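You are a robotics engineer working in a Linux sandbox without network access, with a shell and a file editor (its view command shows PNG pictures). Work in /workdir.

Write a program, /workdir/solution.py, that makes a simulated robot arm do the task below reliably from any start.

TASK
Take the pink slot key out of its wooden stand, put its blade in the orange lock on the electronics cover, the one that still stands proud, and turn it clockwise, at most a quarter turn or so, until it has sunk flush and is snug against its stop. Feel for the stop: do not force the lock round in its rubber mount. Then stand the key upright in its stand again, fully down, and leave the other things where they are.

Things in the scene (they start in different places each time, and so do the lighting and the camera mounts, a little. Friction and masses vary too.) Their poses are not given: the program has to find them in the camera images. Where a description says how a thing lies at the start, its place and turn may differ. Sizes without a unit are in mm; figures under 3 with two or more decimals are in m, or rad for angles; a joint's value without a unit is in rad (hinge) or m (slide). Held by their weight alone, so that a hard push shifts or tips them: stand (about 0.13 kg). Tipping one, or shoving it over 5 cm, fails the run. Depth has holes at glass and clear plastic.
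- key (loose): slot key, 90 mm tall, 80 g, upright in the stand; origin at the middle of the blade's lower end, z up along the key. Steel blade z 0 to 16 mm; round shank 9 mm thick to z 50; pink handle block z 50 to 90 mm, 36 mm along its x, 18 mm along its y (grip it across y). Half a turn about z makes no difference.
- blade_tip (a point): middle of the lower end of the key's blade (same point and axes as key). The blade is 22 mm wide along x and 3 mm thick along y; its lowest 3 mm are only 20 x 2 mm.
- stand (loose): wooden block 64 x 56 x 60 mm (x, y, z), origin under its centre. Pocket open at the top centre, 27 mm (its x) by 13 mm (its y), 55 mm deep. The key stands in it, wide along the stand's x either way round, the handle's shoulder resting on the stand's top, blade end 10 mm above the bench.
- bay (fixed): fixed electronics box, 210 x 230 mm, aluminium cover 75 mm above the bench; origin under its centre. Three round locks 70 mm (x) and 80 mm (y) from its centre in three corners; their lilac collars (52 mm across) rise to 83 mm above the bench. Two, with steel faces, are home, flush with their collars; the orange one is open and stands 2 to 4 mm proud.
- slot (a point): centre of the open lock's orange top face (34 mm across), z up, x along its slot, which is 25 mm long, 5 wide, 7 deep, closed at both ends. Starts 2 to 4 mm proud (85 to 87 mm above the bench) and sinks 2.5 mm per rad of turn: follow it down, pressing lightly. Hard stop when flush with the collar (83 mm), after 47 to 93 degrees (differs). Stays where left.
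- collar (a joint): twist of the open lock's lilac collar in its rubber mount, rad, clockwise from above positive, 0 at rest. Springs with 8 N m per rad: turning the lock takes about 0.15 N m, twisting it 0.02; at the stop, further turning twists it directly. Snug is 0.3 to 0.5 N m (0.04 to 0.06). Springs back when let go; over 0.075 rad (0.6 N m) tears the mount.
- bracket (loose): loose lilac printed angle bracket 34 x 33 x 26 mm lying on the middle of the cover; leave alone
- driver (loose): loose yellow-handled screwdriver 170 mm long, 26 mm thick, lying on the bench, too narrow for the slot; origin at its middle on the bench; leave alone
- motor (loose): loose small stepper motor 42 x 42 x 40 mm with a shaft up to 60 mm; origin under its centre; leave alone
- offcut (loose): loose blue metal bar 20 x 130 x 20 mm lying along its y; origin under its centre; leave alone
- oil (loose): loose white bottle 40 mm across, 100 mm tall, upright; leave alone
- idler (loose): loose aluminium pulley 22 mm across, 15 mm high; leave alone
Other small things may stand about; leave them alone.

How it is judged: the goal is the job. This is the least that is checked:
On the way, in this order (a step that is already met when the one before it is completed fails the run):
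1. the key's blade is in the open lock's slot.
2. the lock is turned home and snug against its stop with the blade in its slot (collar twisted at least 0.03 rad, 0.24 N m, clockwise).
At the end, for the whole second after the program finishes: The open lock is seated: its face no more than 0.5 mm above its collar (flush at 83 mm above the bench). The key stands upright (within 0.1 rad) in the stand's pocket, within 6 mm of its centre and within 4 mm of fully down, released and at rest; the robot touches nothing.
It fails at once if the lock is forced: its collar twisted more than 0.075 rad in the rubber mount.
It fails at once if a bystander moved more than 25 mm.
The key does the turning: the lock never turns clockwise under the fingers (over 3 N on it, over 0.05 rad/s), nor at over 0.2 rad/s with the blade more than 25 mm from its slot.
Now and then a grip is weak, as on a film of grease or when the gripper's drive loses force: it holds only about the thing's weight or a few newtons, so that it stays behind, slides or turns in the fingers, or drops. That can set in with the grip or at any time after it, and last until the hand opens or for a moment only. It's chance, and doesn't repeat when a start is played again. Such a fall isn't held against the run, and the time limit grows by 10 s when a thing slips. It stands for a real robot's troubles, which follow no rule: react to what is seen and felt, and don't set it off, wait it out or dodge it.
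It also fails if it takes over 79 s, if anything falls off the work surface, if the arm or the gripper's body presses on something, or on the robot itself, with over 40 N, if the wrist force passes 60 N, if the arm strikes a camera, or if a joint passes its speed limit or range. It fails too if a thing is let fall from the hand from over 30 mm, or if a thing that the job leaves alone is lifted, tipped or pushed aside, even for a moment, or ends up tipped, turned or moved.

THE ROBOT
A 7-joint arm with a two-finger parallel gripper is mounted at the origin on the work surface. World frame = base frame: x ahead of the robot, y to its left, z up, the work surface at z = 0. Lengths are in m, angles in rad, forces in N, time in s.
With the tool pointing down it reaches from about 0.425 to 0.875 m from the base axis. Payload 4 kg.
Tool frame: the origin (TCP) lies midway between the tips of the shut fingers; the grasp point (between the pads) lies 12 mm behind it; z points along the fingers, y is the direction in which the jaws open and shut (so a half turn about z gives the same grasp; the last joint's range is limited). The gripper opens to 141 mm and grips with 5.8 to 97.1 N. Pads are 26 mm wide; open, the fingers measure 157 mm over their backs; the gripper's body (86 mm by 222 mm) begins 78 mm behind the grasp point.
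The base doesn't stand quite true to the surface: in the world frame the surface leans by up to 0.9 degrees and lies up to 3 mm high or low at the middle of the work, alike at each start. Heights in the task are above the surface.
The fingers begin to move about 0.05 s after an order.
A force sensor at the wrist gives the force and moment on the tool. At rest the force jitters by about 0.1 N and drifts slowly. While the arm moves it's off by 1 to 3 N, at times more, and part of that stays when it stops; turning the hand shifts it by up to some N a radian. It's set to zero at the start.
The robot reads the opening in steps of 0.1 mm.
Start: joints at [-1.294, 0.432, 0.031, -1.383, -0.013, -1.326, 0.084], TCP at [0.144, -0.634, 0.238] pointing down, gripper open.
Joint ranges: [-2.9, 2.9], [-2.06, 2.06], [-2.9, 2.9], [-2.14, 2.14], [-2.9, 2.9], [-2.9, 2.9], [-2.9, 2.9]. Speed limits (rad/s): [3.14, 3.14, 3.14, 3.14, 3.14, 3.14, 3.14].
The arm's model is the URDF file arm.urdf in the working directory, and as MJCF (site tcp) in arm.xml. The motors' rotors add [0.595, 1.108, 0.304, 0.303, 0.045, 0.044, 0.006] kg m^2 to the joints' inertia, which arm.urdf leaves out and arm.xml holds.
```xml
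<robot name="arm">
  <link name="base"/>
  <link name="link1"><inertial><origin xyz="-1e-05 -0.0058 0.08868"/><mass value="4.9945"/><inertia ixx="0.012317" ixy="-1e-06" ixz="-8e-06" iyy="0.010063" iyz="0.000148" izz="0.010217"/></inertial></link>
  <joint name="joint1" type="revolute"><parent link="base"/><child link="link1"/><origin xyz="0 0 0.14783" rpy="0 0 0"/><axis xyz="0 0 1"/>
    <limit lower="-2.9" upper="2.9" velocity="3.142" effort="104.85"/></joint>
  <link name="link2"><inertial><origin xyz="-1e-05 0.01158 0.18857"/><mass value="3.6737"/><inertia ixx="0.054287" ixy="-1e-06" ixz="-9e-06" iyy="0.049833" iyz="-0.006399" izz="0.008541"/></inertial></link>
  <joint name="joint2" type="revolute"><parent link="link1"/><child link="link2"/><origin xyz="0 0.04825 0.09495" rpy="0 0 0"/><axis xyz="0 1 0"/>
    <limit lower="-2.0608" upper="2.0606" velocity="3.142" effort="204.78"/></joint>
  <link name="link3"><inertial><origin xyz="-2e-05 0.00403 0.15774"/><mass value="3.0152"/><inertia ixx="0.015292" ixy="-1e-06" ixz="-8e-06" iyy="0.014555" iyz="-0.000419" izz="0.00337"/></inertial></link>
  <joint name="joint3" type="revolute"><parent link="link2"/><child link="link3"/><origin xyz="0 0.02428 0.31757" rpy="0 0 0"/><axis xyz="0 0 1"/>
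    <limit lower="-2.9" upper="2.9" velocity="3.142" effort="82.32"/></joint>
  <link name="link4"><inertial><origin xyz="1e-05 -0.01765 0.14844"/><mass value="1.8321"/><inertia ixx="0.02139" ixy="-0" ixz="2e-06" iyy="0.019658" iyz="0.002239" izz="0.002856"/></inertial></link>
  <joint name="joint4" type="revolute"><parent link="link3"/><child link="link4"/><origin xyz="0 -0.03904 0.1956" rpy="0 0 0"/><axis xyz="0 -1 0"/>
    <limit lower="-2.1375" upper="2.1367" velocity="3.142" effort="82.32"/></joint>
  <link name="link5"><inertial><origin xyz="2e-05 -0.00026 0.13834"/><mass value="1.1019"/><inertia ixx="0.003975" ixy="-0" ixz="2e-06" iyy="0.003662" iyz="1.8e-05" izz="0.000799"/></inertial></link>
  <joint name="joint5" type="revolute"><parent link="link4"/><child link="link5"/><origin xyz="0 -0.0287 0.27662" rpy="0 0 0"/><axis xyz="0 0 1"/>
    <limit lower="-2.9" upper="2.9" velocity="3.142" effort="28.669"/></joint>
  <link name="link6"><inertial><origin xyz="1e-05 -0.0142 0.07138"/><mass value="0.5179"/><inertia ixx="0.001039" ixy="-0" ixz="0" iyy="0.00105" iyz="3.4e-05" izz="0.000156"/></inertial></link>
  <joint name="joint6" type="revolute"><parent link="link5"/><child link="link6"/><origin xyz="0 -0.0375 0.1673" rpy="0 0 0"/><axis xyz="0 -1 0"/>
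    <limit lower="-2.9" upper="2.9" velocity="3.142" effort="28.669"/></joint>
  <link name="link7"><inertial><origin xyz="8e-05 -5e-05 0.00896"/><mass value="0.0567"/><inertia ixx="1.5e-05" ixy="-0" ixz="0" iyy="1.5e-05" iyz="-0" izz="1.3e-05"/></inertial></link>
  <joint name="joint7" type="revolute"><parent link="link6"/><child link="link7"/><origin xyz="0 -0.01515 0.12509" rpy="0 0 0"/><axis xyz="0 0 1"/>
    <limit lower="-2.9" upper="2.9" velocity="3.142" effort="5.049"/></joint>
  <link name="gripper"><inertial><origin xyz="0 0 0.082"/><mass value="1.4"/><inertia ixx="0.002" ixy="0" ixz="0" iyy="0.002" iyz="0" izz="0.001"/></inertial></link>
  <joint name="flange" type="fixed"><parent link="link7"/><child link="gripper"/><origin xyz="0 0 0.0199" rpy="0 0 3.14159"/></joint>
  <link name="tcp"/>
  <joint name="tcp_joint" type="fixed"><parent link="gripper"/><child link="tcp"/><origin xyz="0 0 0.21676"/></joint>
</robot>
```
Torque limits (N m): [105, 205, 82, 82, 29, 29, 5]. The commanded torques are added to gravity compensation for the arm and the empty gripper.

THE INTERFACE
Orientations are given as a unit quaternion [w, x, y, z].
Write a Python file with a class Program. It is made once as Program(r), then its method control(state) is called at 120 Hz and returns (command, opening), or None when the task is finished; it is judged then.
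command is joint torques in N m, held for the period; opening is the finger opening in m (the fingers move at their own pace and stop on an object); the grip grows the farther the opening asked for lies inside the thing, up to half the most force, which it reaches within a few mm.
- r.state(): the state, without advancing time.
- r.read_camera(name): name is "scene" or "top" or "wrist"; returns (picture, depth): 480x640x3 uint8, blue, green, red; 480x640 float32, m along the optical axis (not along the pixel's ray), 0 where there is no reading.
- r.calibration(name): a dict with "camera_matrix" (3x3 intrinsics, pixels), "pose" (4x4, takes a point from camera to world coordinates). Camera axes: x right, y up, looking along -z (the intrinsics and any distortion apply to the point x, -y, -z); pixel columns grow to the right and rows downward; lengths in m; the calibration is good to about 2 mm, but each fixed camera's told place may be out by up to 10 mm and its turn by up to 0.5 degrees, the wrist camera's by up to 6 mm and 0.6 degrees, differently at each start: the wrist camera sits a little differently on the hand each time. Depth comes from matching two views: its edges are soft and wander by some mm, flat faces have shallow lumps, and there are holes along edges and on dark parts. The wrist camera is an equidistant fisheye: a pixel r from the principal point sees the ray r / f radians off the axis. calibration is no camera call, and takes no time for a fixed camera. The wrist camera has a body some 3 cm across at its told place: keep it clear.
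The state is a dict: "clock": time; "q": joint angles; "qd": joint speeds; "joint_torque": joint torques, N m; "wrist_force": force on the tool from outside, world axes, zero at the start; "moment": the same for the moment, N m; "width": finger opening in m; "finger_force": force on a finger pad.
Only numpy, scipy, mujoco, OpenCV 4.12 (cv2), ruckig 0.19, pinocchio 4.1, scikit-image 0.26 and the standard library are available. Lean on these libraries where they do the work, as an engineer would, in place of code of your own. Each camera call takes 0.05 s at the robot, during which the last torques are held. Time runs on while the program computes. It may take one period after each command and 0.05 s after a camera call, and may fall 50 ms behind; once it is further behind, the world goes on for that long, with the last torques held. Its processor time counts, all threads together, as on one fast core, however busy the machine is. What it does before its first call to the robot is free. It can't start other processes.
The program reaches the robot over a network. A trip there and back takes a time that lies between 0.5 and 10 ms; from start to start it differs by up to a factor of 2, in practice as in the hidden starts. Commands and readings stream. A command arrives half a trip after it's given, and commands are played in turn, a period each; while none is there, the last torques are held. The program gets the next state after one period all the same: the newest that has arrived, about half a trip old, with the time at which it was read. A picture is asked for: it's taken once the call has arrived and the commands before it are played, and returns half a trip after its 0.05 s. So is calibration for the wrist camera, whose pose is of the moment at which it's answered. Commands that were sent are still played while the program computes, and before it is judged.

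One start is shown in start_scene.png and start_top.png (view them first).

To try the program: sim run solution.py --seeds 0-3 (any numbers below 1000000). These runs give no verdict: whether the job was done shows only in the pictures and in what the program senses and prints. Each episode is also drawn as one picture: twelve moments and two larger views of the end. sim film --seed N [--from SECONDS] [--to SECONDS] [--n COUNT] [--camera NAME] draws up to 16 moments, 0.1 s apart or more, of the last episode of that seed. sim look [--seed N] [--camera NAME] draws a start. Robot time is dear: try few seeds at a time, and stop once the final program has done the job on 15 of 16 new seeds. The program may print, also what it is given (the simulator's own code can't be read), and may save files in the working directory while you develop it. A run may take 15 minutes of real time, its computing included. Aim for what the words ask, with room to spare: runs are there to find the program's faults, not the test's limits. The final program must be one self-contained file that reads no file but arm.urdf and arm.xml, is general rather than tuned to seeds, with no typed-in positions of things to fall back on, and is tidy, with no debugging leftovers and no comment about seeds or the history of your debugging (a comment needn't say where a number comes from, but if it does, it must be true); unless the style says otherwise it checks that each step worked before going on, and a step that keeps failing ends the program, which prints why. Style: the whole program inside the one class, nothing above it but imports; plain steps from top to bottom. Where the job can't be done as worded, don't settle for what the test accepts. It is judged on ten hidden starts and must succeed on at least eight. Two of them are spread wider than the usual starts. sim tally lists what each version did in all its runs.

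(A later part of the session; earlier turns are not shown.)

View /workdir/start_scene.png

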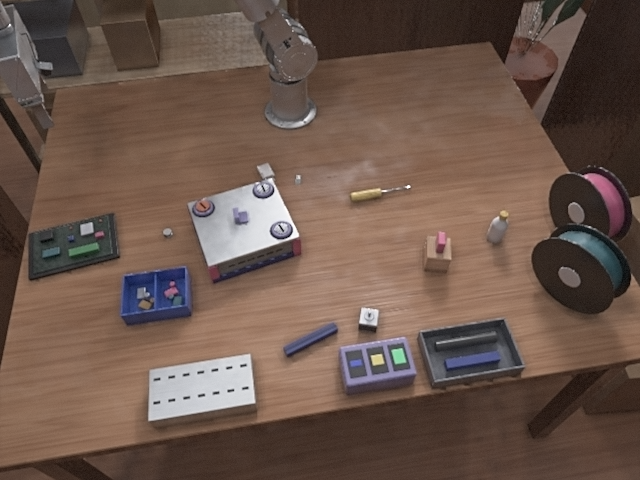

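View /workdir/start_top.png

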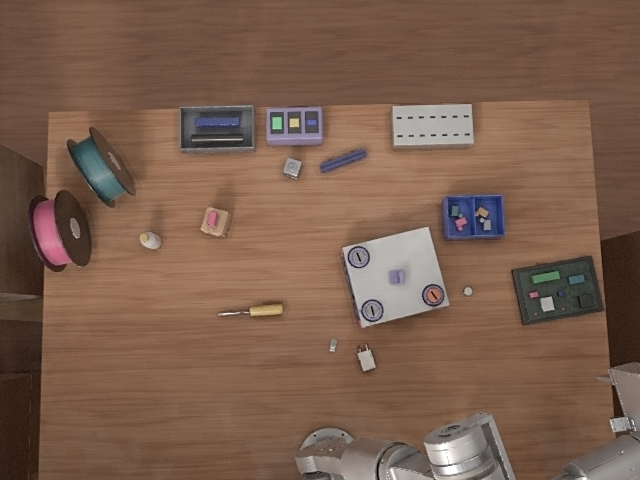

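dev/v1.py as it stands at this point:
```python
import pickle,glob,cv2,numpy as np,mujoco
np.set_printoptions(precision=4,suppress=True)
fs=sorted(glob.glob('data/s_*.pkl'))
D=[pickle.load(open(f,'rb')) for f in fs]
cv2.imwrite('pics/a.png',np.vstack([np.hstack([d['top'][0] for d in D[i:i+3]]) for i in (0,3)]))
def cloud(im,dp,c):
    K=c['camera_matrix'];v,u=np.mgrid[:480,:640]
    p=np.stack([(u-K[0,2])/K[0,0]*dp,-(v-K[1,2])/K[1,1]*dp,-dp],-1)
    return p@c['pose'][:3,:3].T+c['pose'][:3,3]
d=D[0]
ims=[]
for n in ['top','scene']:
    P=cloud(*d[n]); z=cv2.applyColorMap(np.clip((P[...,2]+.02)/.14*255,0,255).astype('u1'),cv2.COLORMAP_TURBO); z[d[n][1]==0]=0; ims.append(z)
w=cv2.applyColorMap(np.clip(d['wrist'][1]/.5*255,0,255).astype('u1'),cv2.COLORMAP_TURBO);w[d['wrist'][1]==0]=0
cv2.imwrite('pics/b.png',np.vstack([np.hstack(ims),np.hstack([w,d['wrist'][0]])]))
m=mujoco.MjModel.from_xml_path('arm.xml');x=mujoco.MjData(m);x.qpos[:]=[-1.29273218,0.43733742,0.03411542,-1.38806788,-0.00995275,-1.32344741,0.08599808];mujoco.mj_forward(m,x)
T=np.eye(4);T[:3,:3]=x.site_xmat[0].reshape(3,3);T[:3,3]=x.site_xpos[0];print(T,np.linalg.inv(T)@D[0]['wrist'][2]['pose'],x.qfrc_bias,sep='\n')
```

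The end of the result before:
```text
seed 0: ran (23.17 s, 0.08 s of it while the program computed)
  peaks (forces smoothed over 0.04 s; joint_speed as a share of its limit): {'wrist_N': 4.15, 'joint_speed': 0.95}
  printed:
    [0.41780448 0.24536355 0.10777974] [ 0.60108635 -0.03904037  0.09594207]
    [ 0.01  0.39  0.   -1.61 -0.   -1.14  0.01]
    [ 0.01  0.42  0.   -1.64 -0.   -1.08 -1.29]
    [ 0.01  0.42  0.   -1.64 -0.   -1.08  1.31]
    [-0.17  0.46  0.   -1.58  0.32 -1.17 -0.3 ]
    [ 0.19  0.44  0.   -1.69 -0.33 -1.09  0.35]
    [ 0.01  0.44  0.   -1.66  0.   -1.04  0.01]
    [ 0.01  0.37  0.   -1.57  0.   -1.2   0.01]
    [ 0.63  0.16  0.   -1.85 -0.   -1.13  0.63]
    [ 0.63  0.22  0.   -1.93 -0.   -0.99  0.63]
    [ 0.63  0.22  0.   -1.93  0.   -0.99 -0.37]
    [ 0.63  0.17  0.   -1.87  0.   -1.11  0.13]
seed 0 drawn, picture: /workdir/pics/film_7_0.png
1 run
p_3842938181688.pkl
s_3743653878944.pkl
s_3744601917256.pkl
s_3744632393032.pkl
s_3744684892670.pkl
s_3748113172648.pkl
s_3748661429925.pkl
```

```bash
cd /workdir; python -c "import matplotlib; print(matplotlib.__version__)"; cat > dev/v2.py <<'E'
import pickle,glob,cv2,numpy as np,mujoco
from scipy.spatial.transform import Rotation as Rot
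np.set_printoptions(precision=3,suppress=True,linewidth=160)
log,pics,top=pickle.load(open(sorted(glob.glob('data/p_*'))[-1],'rb'))
cv2.imwrite('pics/a.png',np.vstack([np.hstack([p[0] for p in pics[i:i+3]]) for i in (0,3,7)]))
m=mujoco.MjModel.from_xml_path('arm.xml');x=mujoco.MjData(m)
def fk(q):
    x.qpos[:]=q;mujoco.mj_kinematics(m,x);T=np.eye(4);T[:3,:3]=x.site_xmat[0].reshape(3,3);T[:3,3]=x.site_xpos[0];return T
for im,dp,c,q,st,qr in pics:
    X=np.linalg.inv(fk(st['q']))@c['pose']
    print(X[:3,3]*1e3,Rot.from_matrix(X[:3,:3]).as_rotvec()*1e3,(st['q']-q)*1e3,(qr-q)*1e3,st['wrist_force'],st['moment'])
E
python dev/v2.py
cat > dev/plot.py <<'E'
import cv2,numpy as np
def plot(t,rows,fn,W=1800,H=170):
    out=[]
    for name,Y in rows:
        Y=np.asarray(Y,float).reshape(len(t),-1); im=np.full((H,W,3),255,'u1'); lo,hi=Y.min(),Y.max()+1e-9
        X=((t-t[0])/(t[-1]-t[0])*(W-1)); f=lambda y:(H-8-(y-lo)/(hi-lo)*(H-16))
        step=1 if t[-1]-t[0]>4 else .2
        for s in np.arange(np.ceil(t[0]),t[-1],step):
            xx=int((s-t[0])/(t[-1]-t[0])*(W-1)); cv2.line(im,(xx,0),(xx,H),(225,)*3); cv2.putText(im,'%g'%round(s,1),(xx,H-2),0,.35,(90,)*3)
        if lo<0<hi: cv2.line(im,(0,int(f(0))),(W,int(f(0))),(180,)*3)
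        for k in range(Y.shape[1]): cv2.polylines(im,[np.c_[X,f(Y[:,k])].astype('i4')],False,[(0,0,220),(0,160,0),(220,0,0),(0,150,220),(200,0,200),(180,180,0),(0,0,0)][k],1,cv2.LINE_AA)
        cv2.putText(im,'%s [%.4g, %.4g]'%(name,lo,hi),(5,14),0,.5,(0,0,0)); im[-1]=0; out.append(im)
    cv2.imwrite(fn,np.vstack(out))
E
cat > dev/v3.py <<'E'
import pickle,glob,numpy as np
from plot import plot
log,pics,top=pickle.load(open(sorted(glob.glob('data/p_*'))[-1],'rb'))
L={k:np.array([l[k] for l in log]) for k in log[0]}; t=L['clock']
res=L['tau']-np.einsum('nij,nj->ni',L['M'],L['ar'])-L['c']
plot(t,[('qd',L['qd']),('e1-4',(L['qr']-L['q'])[:,:4]),('e5-7',(L['qr']-L['q'])[:,4:]),('res',res[:,:4]),('res',res[:,4:]),('jt-g',(L['joint_torque']-L['g'])[:,4:]),('F',L['wrist_force']),('M',L['moment'])],'pics/b.png')
print(np.diag(L['M'][500]))
E
python dev/v3.py
```

View /workdir/pics/a.png

View /workdir/pics/b.png

```text
[  69.185    4.366 -195.773] [2103.383 2102.225  236.664] [-0.002  0.005 -0.008  0.001 -0.004 -0.008 -0.003] [-1.674 -0.109  2.617  0.233 -2.16  -1.652  8.646] [-7.295 -3.523  0.843] [-0.101  0.25   0.069]
[  69.182    4.372 -195.773] [2103.367 2102.239  236.665] [ 0.003  0.005  0.002 -0.007 -0.004 -0.005 20.744] [ -0.689  -0.144   2.601   0.082  -2.151  -1.785 118.164] [ -5.319 -11.207   1.102] [-0.365  0.18   0.112]
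[  69.182    4.372 -195.772] [2103.369 2102.223  236.666] [  0.005  -0.008   0.008  -0.004   0.002  -0.    -24.819] [ -0.003  -0.155   0.218   0.081  -2.131  -1.881 -55.614] [-0.476  0.132  1.35 ] [0.024 0.034 0.003]
[  69.185    4.371 -195.775] [2103.372 2102.228  236.663] [-0.912 -0.035 -0.011  0.071  0.258  0.092 22.146] [ -0.085   0.147  -3.029  -0.302  -7.38    1.935 126.913] [-6.755 -3.754  1.771] [-0.48   0.16   0.106]
[  69.185    4.373 -195.773] [2103.369 2102.222  236.663] [-0.001 -0.001  0.011  0.    -0.002  0.001 -7.4  ] [  -1.355   -0.207   -0.353    1.846   14.927   -0.91  -102.822] [-7.155 -3.489  0.232] [ 0.337  0.247 -0.027]
[  69.182    4.368 -195.774] [2103.377 2102.221  236.666] [ 1.068 -0.021  0.041  0.02  -0.008  0.002 -0.006] [ -1.705   2.066   2.26    1.25  -12.872  -6.344  61.361] [-7.572 -4.002  1.51 ] [-0.121  0.255  0.063]
[  69.185    4.37  -195.777] [2103.379 2102.231  236.654] [ 1.337 -0.02  -1.189 -0.012 -0.022  0.087 -0.016] [  1.943   0.46   -0.422   1.045   4.091  -4.12  -64.955] [-7.203 -3.374  1.321] [-0.131  0.252  0.066]
[  69.184    4.371 -195.775] [2103.372 2102.231  236.67 ] [ 0.013  0.004  0.013 -0.004  0.005  0.003  0.   ] [-1.52  -0.095  0.989  0.988  4.14  -2.44  10.765] [-7.319 -3.955  1.317] [-0.099  0.264  0.061]
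[  69.185    4.374 -195.777] [2103.366 2102.236  236.655] [-0.002  0.003 -0.005 -0.011 -0.     0.004 17.805] [ -0.02   -0.096   0.982   0.983  -2.175  -2.436 133.881] [ -6.253 -10.385   1.038] [-0.324  0.215  0.109]
[  69.184    4.371 -195.771] [2103.366 2102.239  236.675] [ 0.005 -0.006 -0.004 -0.002 -0.006 -0.002  5.425] [-0.017 -0.098  0.982  0.986 -2.172 -2.443 -8.841] [-6.988 -9.356  1.093] [-0.3    0.239  0.123]
[2.10699437 3.69344648 1.13342949 1.1769146  0.11252838 0.12275686
 0.007393  ]
Traceback (most recent call last):
  File "<string>", line 1, in <module>
    import matplotlib; print(matplotlib.__version__)
    ^^^^^^^^^^^^^^^^^
ModuleNotFoundError: No module named 'matplotlib'
```

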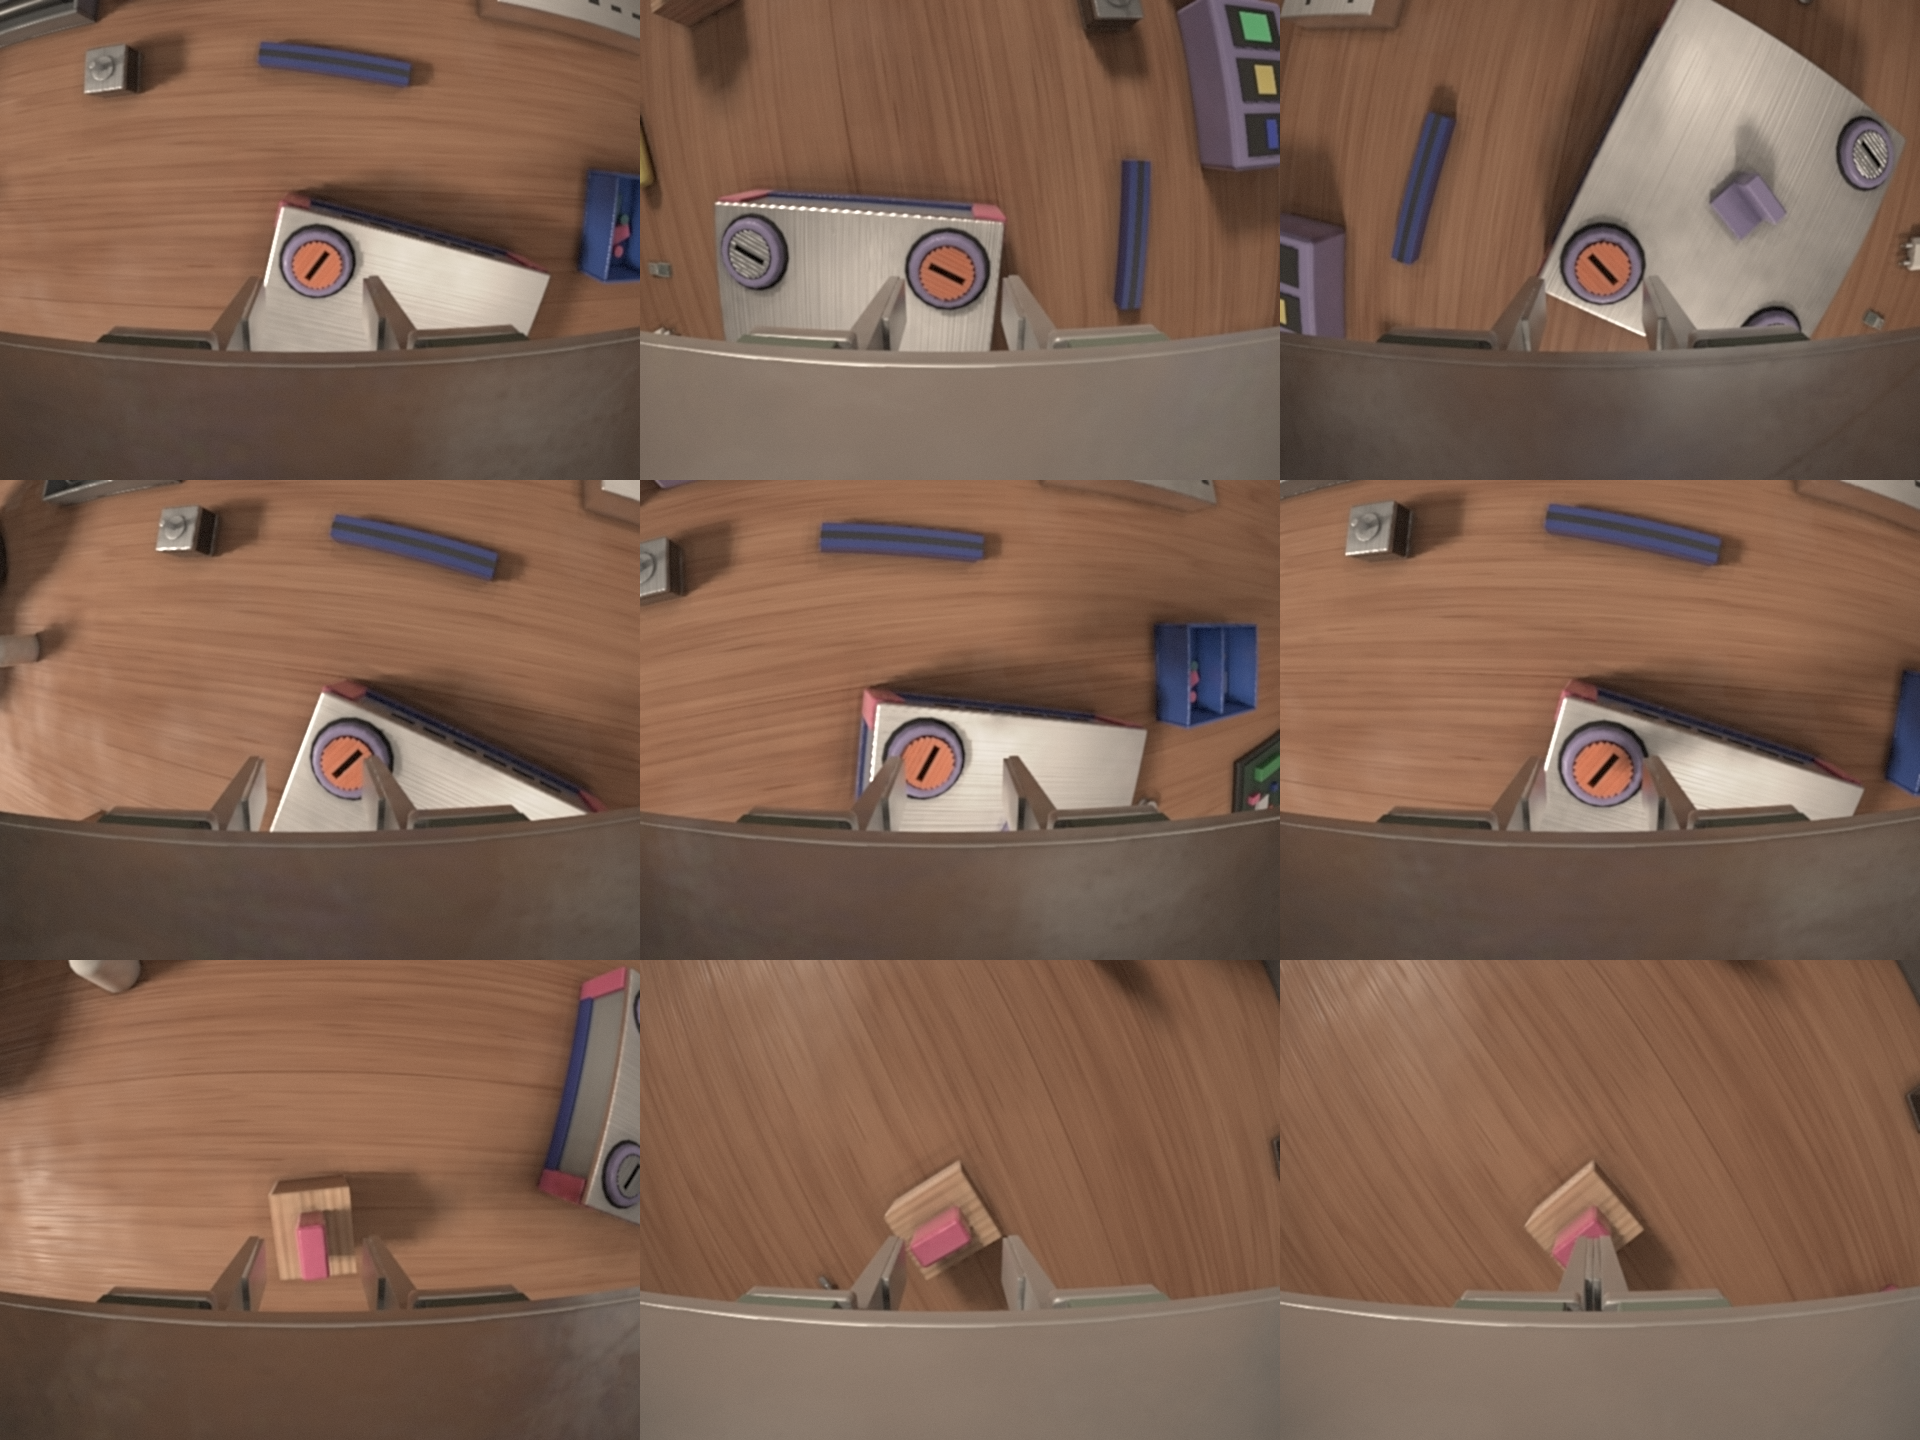

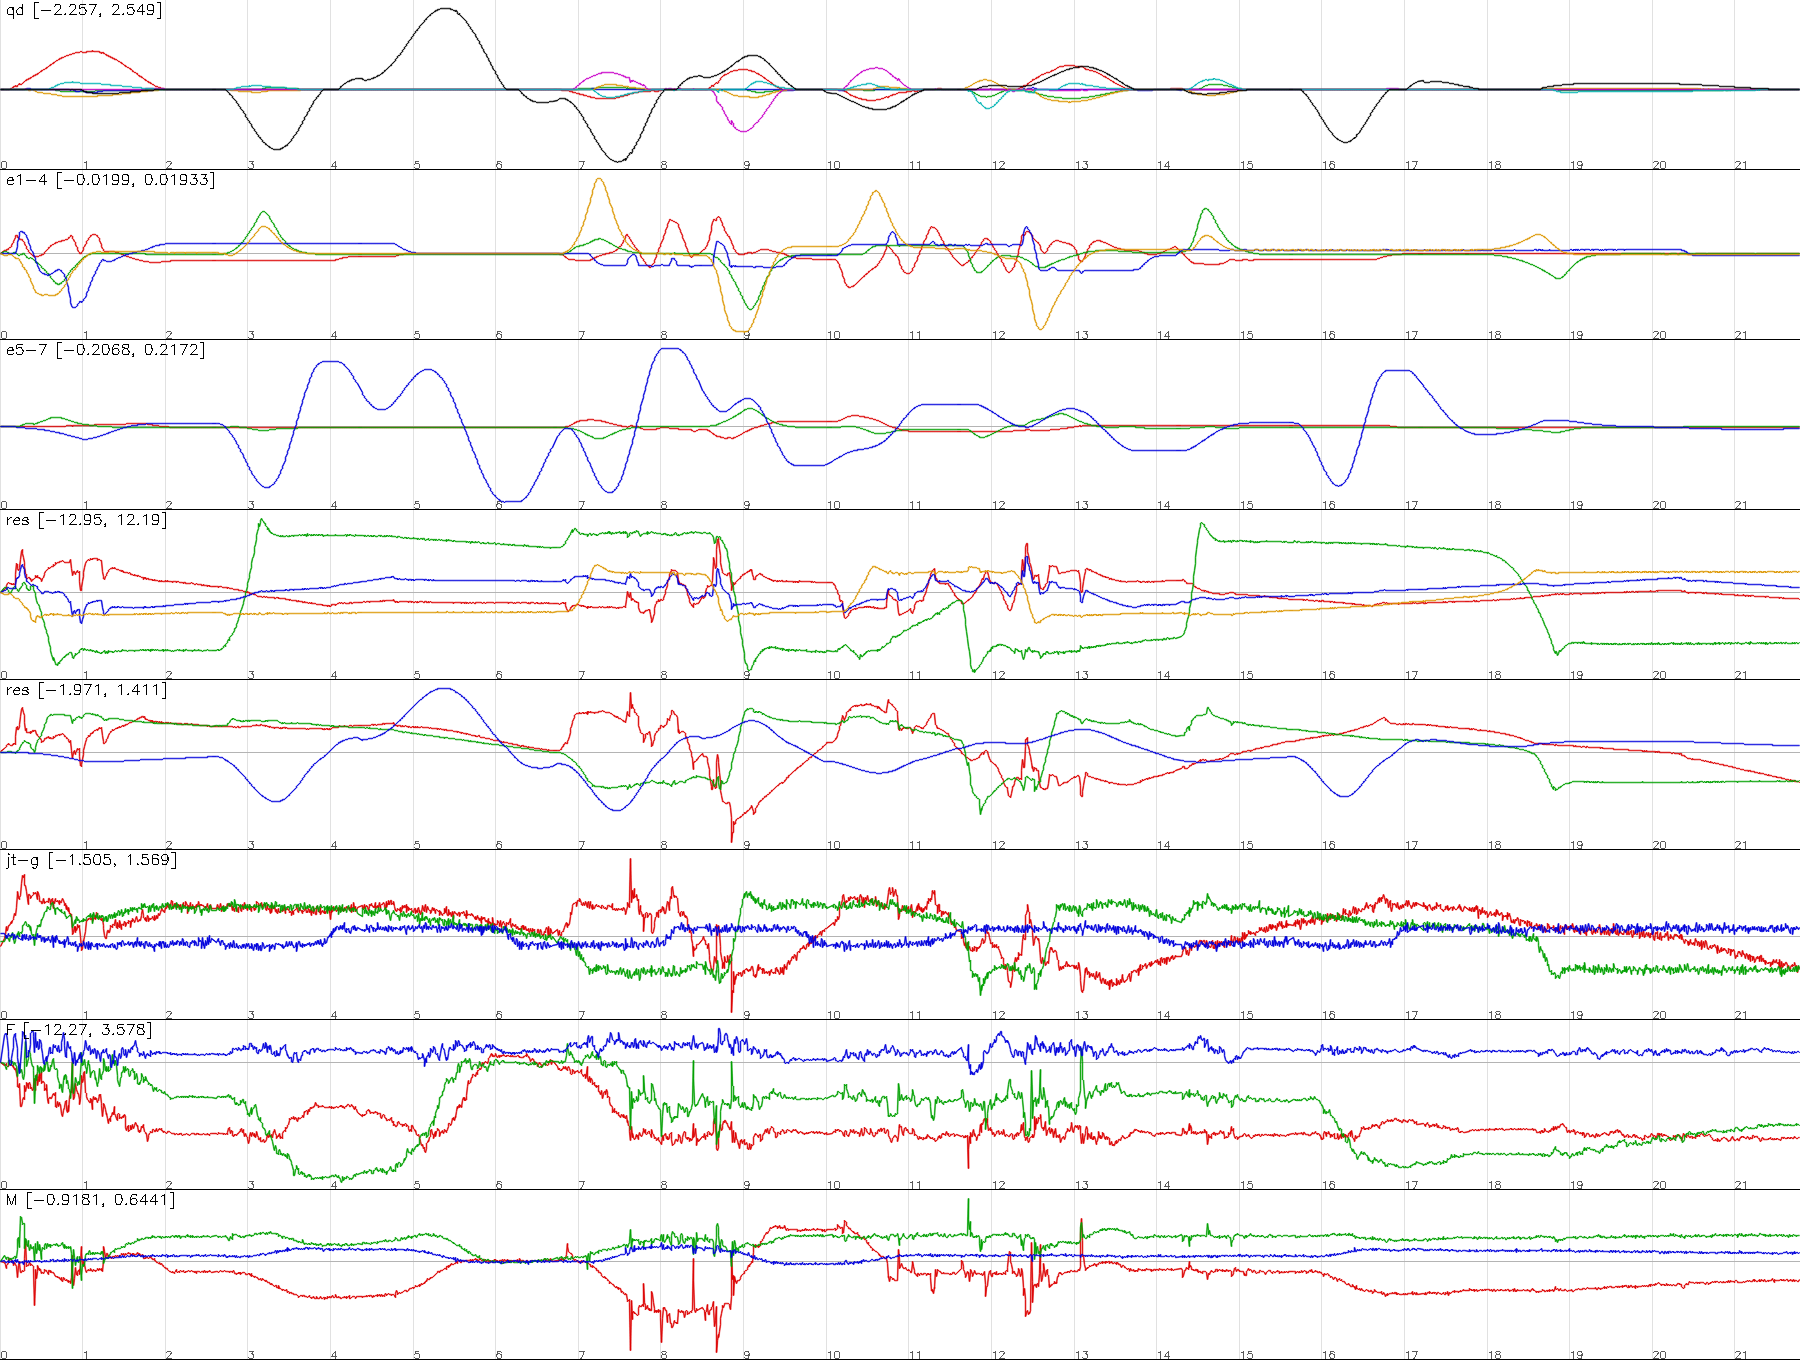

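```bash
cd /workdir; cat > dev/v4.py <<'E'
import pickle,glob,numpy as np,cv2,mujoco
from plot import plot
from scipy.signal import savgol_filter
np.set_printoptions(precision=3,suppress=True,linewidth=160)
log,pics,top=pickle.load(open(sorted(glob.glob('data/p_*'))[-1],'rb'))
L={k:np.array([l[k] for l in log]) for k in log[0]}; t=L['clock']
acc=savgol_filter(L['qd'],9,2,deriv=1,delta=1/120,axis=0)
res=np.roll(L['tau'],1,0)-np.einsum('nij,nj->ni',L['M'],acc)-L['c']
ims=[]
for j in range(7):
    v=L['qd'][:,j]; k=np.abs(v)>.015; A=np.c_[np.sign(v),v,np.ones(len(v)),np.sign(v)*np.abs(L['g'][:,j])][k]
    x=np.linalg.lstsq(A[:,:3],res[k,j],rcond=None)[0]; x2=np.linalg.lstsq(A,res[k,j],rcond=None)[0]; print(j,x,np.std(res[k,j]-A[:,:3]@x),x2,np.std(res[k,j]-A@x2),np.abs(L['g'][:,j]).mean())
    im=np.full((400,450,3),255,'u1'); a,b=np.abs(v).max(),np.abs(res[:,j]).max()
    for p,q in zip(v,res[:,j]): cv2.circle(im,(int(225+220*p/a),int(200-195*q/b)),1,(200,0,0))
    cv2.putText(im,'%d v%.2f t%.2f'%(j+1,a,b),(5,15),0,.5,0); ims.append(im)
ims.append(im*0); cv2.imwrite('pics/a.png',np.vstack([np.hstack(ims[:4]),np.hstack(ims[4:])]))
k=(t>6.5)&(t<9.7)
plot(t[k],[('qd1,3',L['qd'][k][:,[0,2]]),('dq1,3',(np.gradient(L['q'],t,axis=0))[k][:,[0,2]]),('qd5',np.c_[L['qd'][k,4],np.gradient(L['q'][:,4],t)[k]]),('q3',L['q'][k,2]),('int',(np.cumsum(L['qd']*np.gradient(t)[:,None],0)-L['q']+L['q'][0])[k][:,:6]),('jt',(L['joint_torque']-L['g'])[k][:,:4]),('tau',L['tau'][k][:,:4]),('F',L['wrist_force'][k])],'pics/b.png')
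print(np.diff(t)[:20], L['q'][:3], L['qd'][:3])
E
python dev/v4.py
```

View /workdir/pics/a.png

View /workdir/pics/b.png

```text
0 [2.006 1.977 0.046] 1.0028553259663207 [2.006 1.977 0.046 0.   ] 1.0028553259663204 0.0
1 [9.032 3.017 0.114] 0.6666216017402953 [ 5.518  3.053 -0.028  0.123] 0.28239958828114187 28.51236782531992
2 [ 2.477 -3.341 -0.036] 0.5718531679791106 [ 2.351 -3.287 -0.035  0.084] 0.5712384008014201 1.2578431538517136
3 [ 3.355  1.233 -0.016] 0.1258735467374387 [ 2.515  1.158 -0.004  0.061] 0.12299730934651901 13.852654238192724
4 [0.579 0.62  0.021] 0.14989473636680642 [0.505 0.615 0.026 0.088] 0.14365644603413114 0.8901508922514964
5 [0.638 0.617 0.008] 0.042659768250229504 [0.63  0.596 0.004 0.145] 0.03887652984683651 0.061517458325530905
6 [0.148 0.486 0.001] 0.012246694702406302 [   0.149    0.486    0.    -369.372] 0.012143485372476852 1.9318323908999766e-06
[0.058 0.008 0.008 0.008 0.008 0.008 0.008 0.008 0.008 0.008 0.008 0.008 0.008 0.008 0.008 0.008 0.008 0.008 0.008 0.008] [[-1.292  0.438  0.034 -1.388 -0.01  -1.323  0.086]
 [-1.292  0.437  0.034 -1.388 -0.01  -1.324  0.086]
 [-1.293  0.437  0.034 -1.388 -0.01  -1.323  0.086]] [[-0.001 -0.001 -0.001 -0.     0.001  0.002  0.   ]
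 [ 0.     0.     0.001 -0.001  0.002  0.    -0.   ]
 [ 0.001  0.001  0.    -0.001  0.     0.001 -0.   ]]
```

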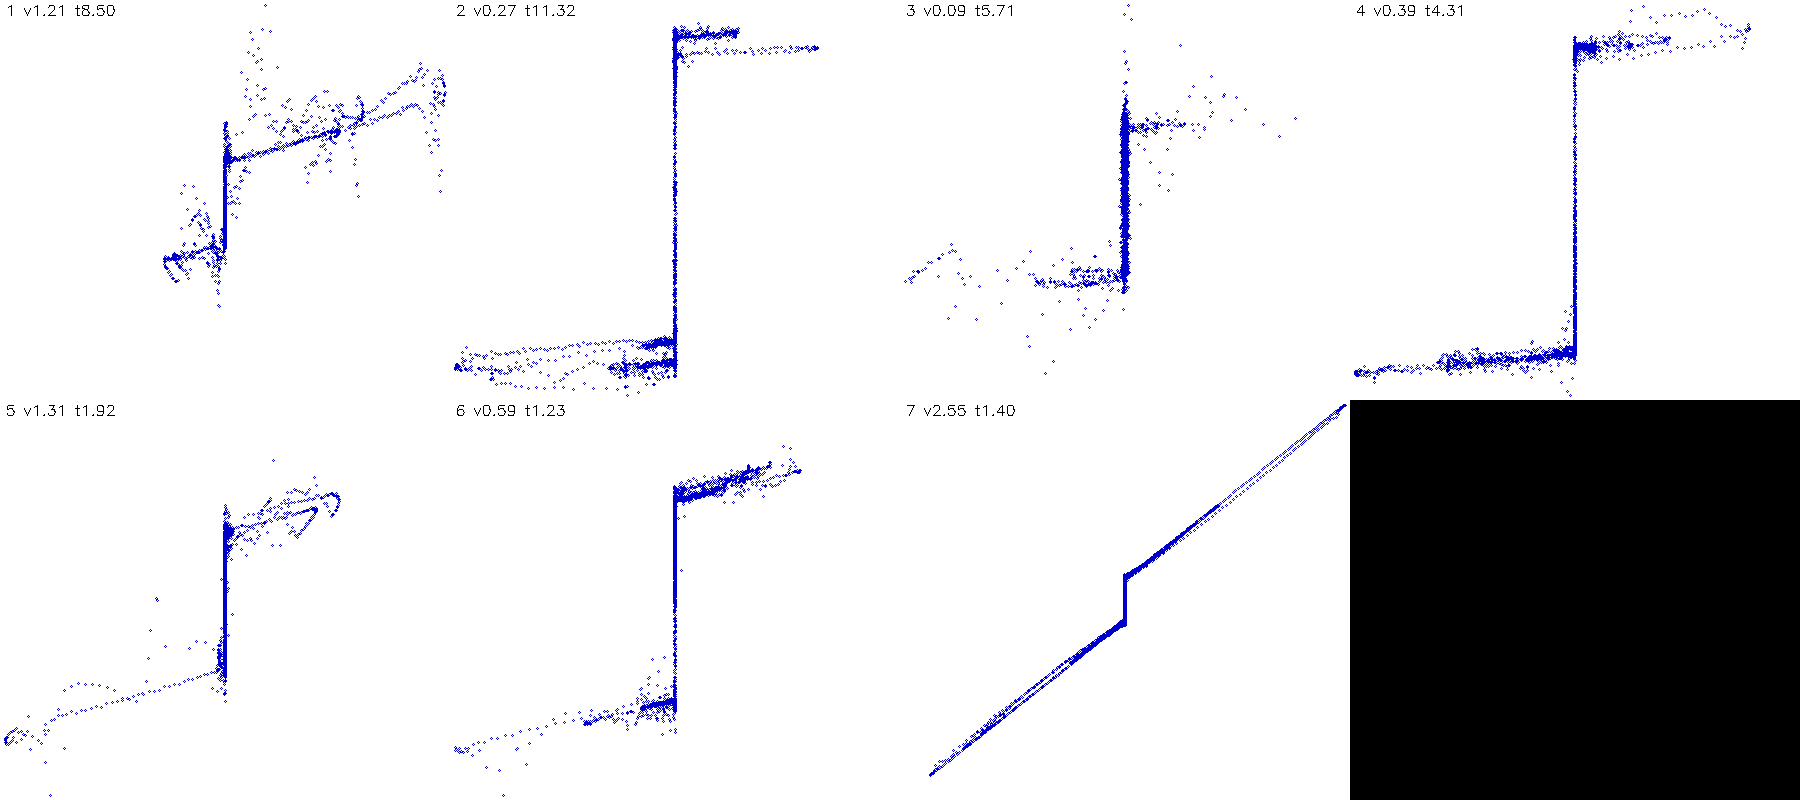

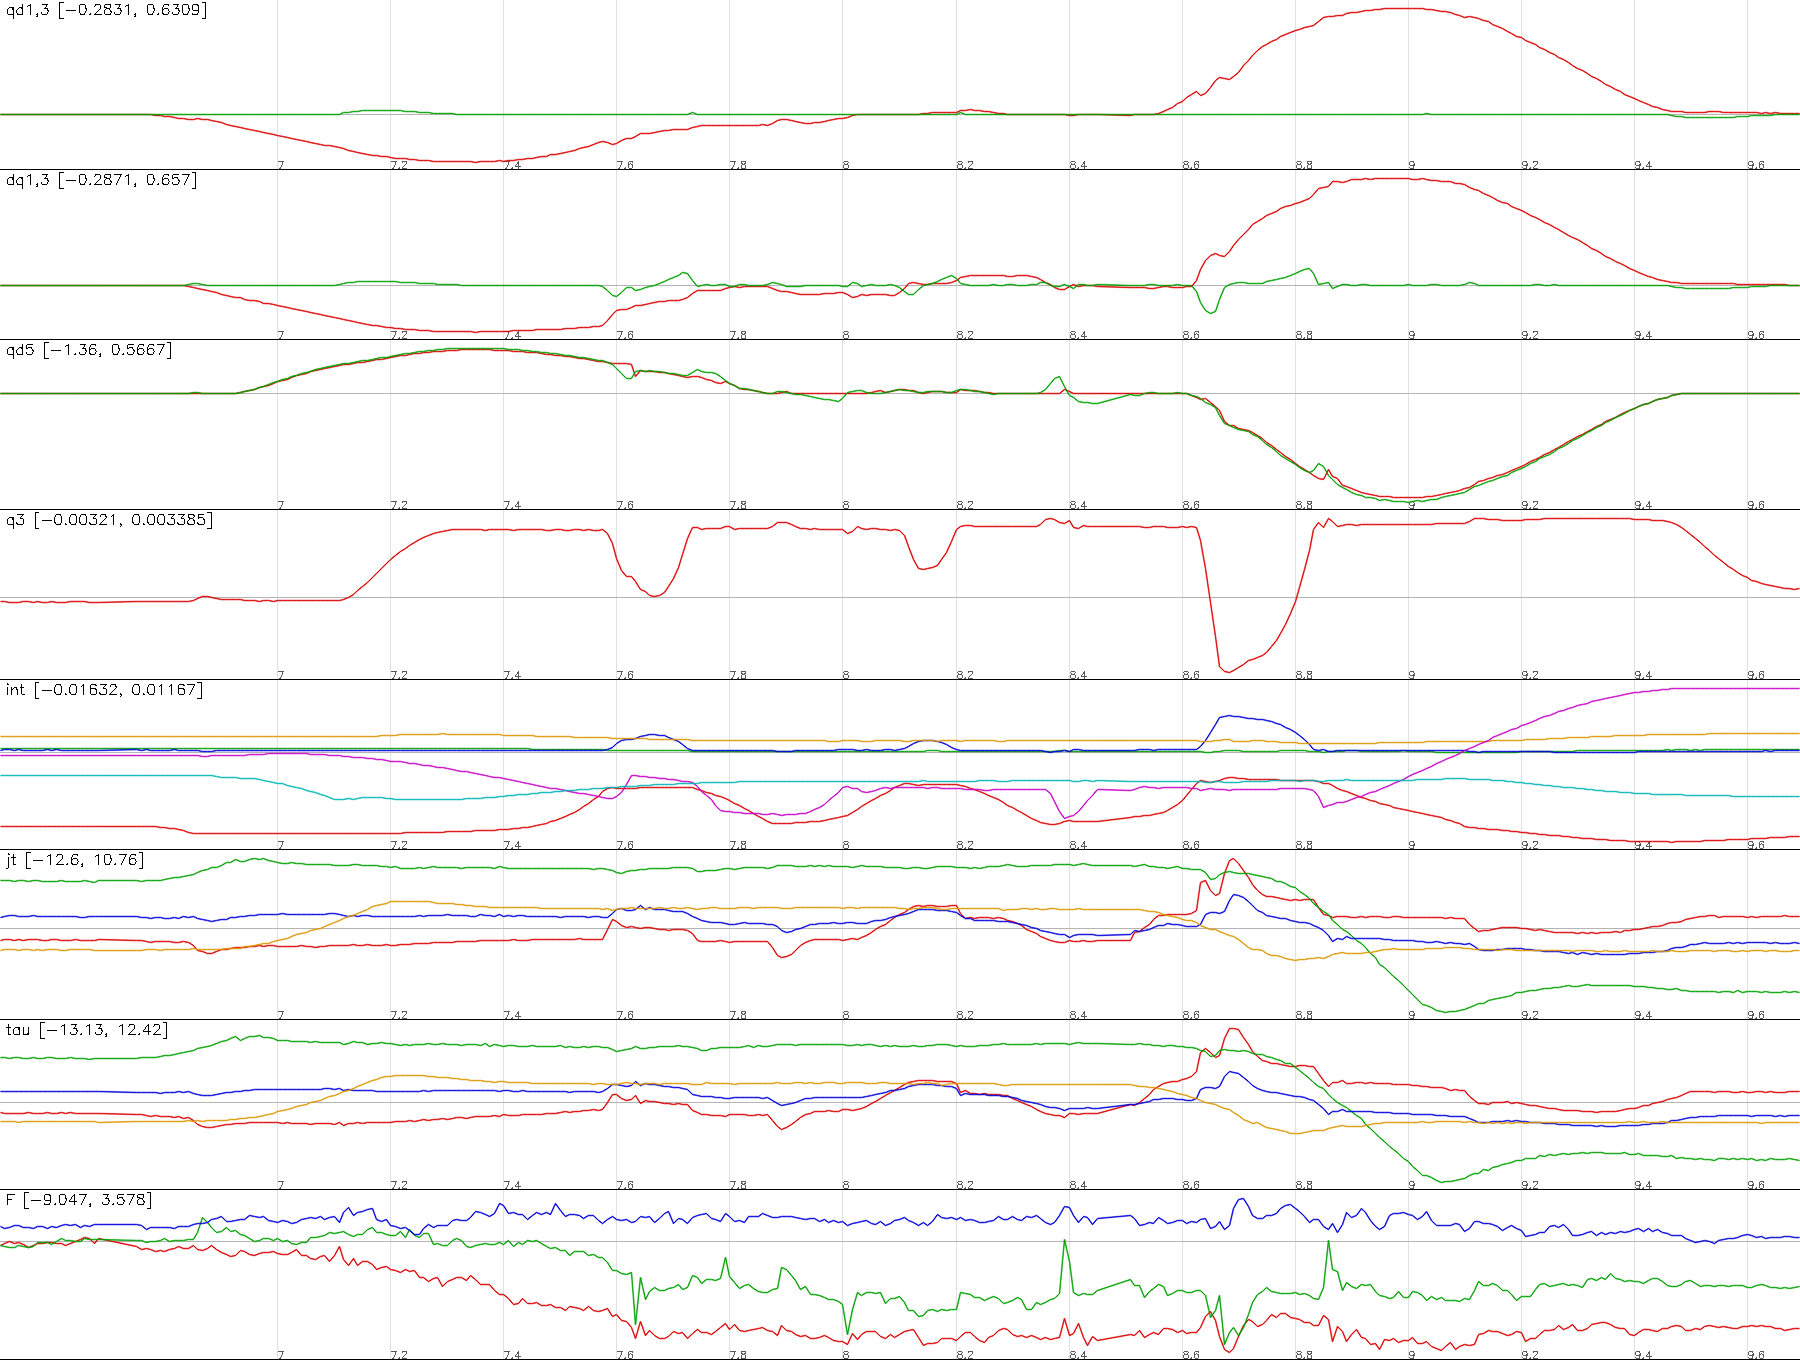

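```bash
cd /workdir; cat > dev/v5.py <<'E'
import pickle,glob,numpy as np,cv2,mujoco
from plot import plot
np.set_printoptions(precision=3,suppress=True,linewidth=160)
log,pics,top=pickle.load(open(sorted(glob.glob('data/p_*'))[-1],'rb'))
L={k:np.array([l[k] for l in log]) for k in log[0]}; t=L['clock']
I=np.r_[np.zeros((1,7)),np.cumsum((L['qd'][1:]+L['qd'][:-1])/2*np.diff(t)[:,None],0)]
dq=L['q']-L['q'][0]
rows=[]
for j in range(7):
    k=t>.3
    s=np.polyfit(dq[k,j],I[k,j],1); print(j,s)
    rows.append(('gap%d'%(j+1),dq[:,j]-I[:,j]/(s[0] if j!=2 else 1)))
plot(t,rows,'pics/a.png')
k=(t>9)&(t<15.5)
v=np.gradient(L['q'],t,axis=0)
plot(t[k],[('v%d'%(j+1),np.clip(np.c_[L['qd'][k,j],v[k,j]],-.1,.1)) for j in (0,2,4,5,6)]+[('e1',(L['qr']-L['q'])[k,0])],'pics/b.png',H=220)
E
python dev/v5.py
```

View /workdir/pics/a.png

View /workdir/pics/b.png

```text
0 [ 0.994 -0.004]
1 [0.989 0.   ]
2 [1.016 0.002]
3 [ 0.988 -0.   ]
4 [0.971 0.   ]
5 [0.967 0.001]
6 [ 0.853 -0.001]
```

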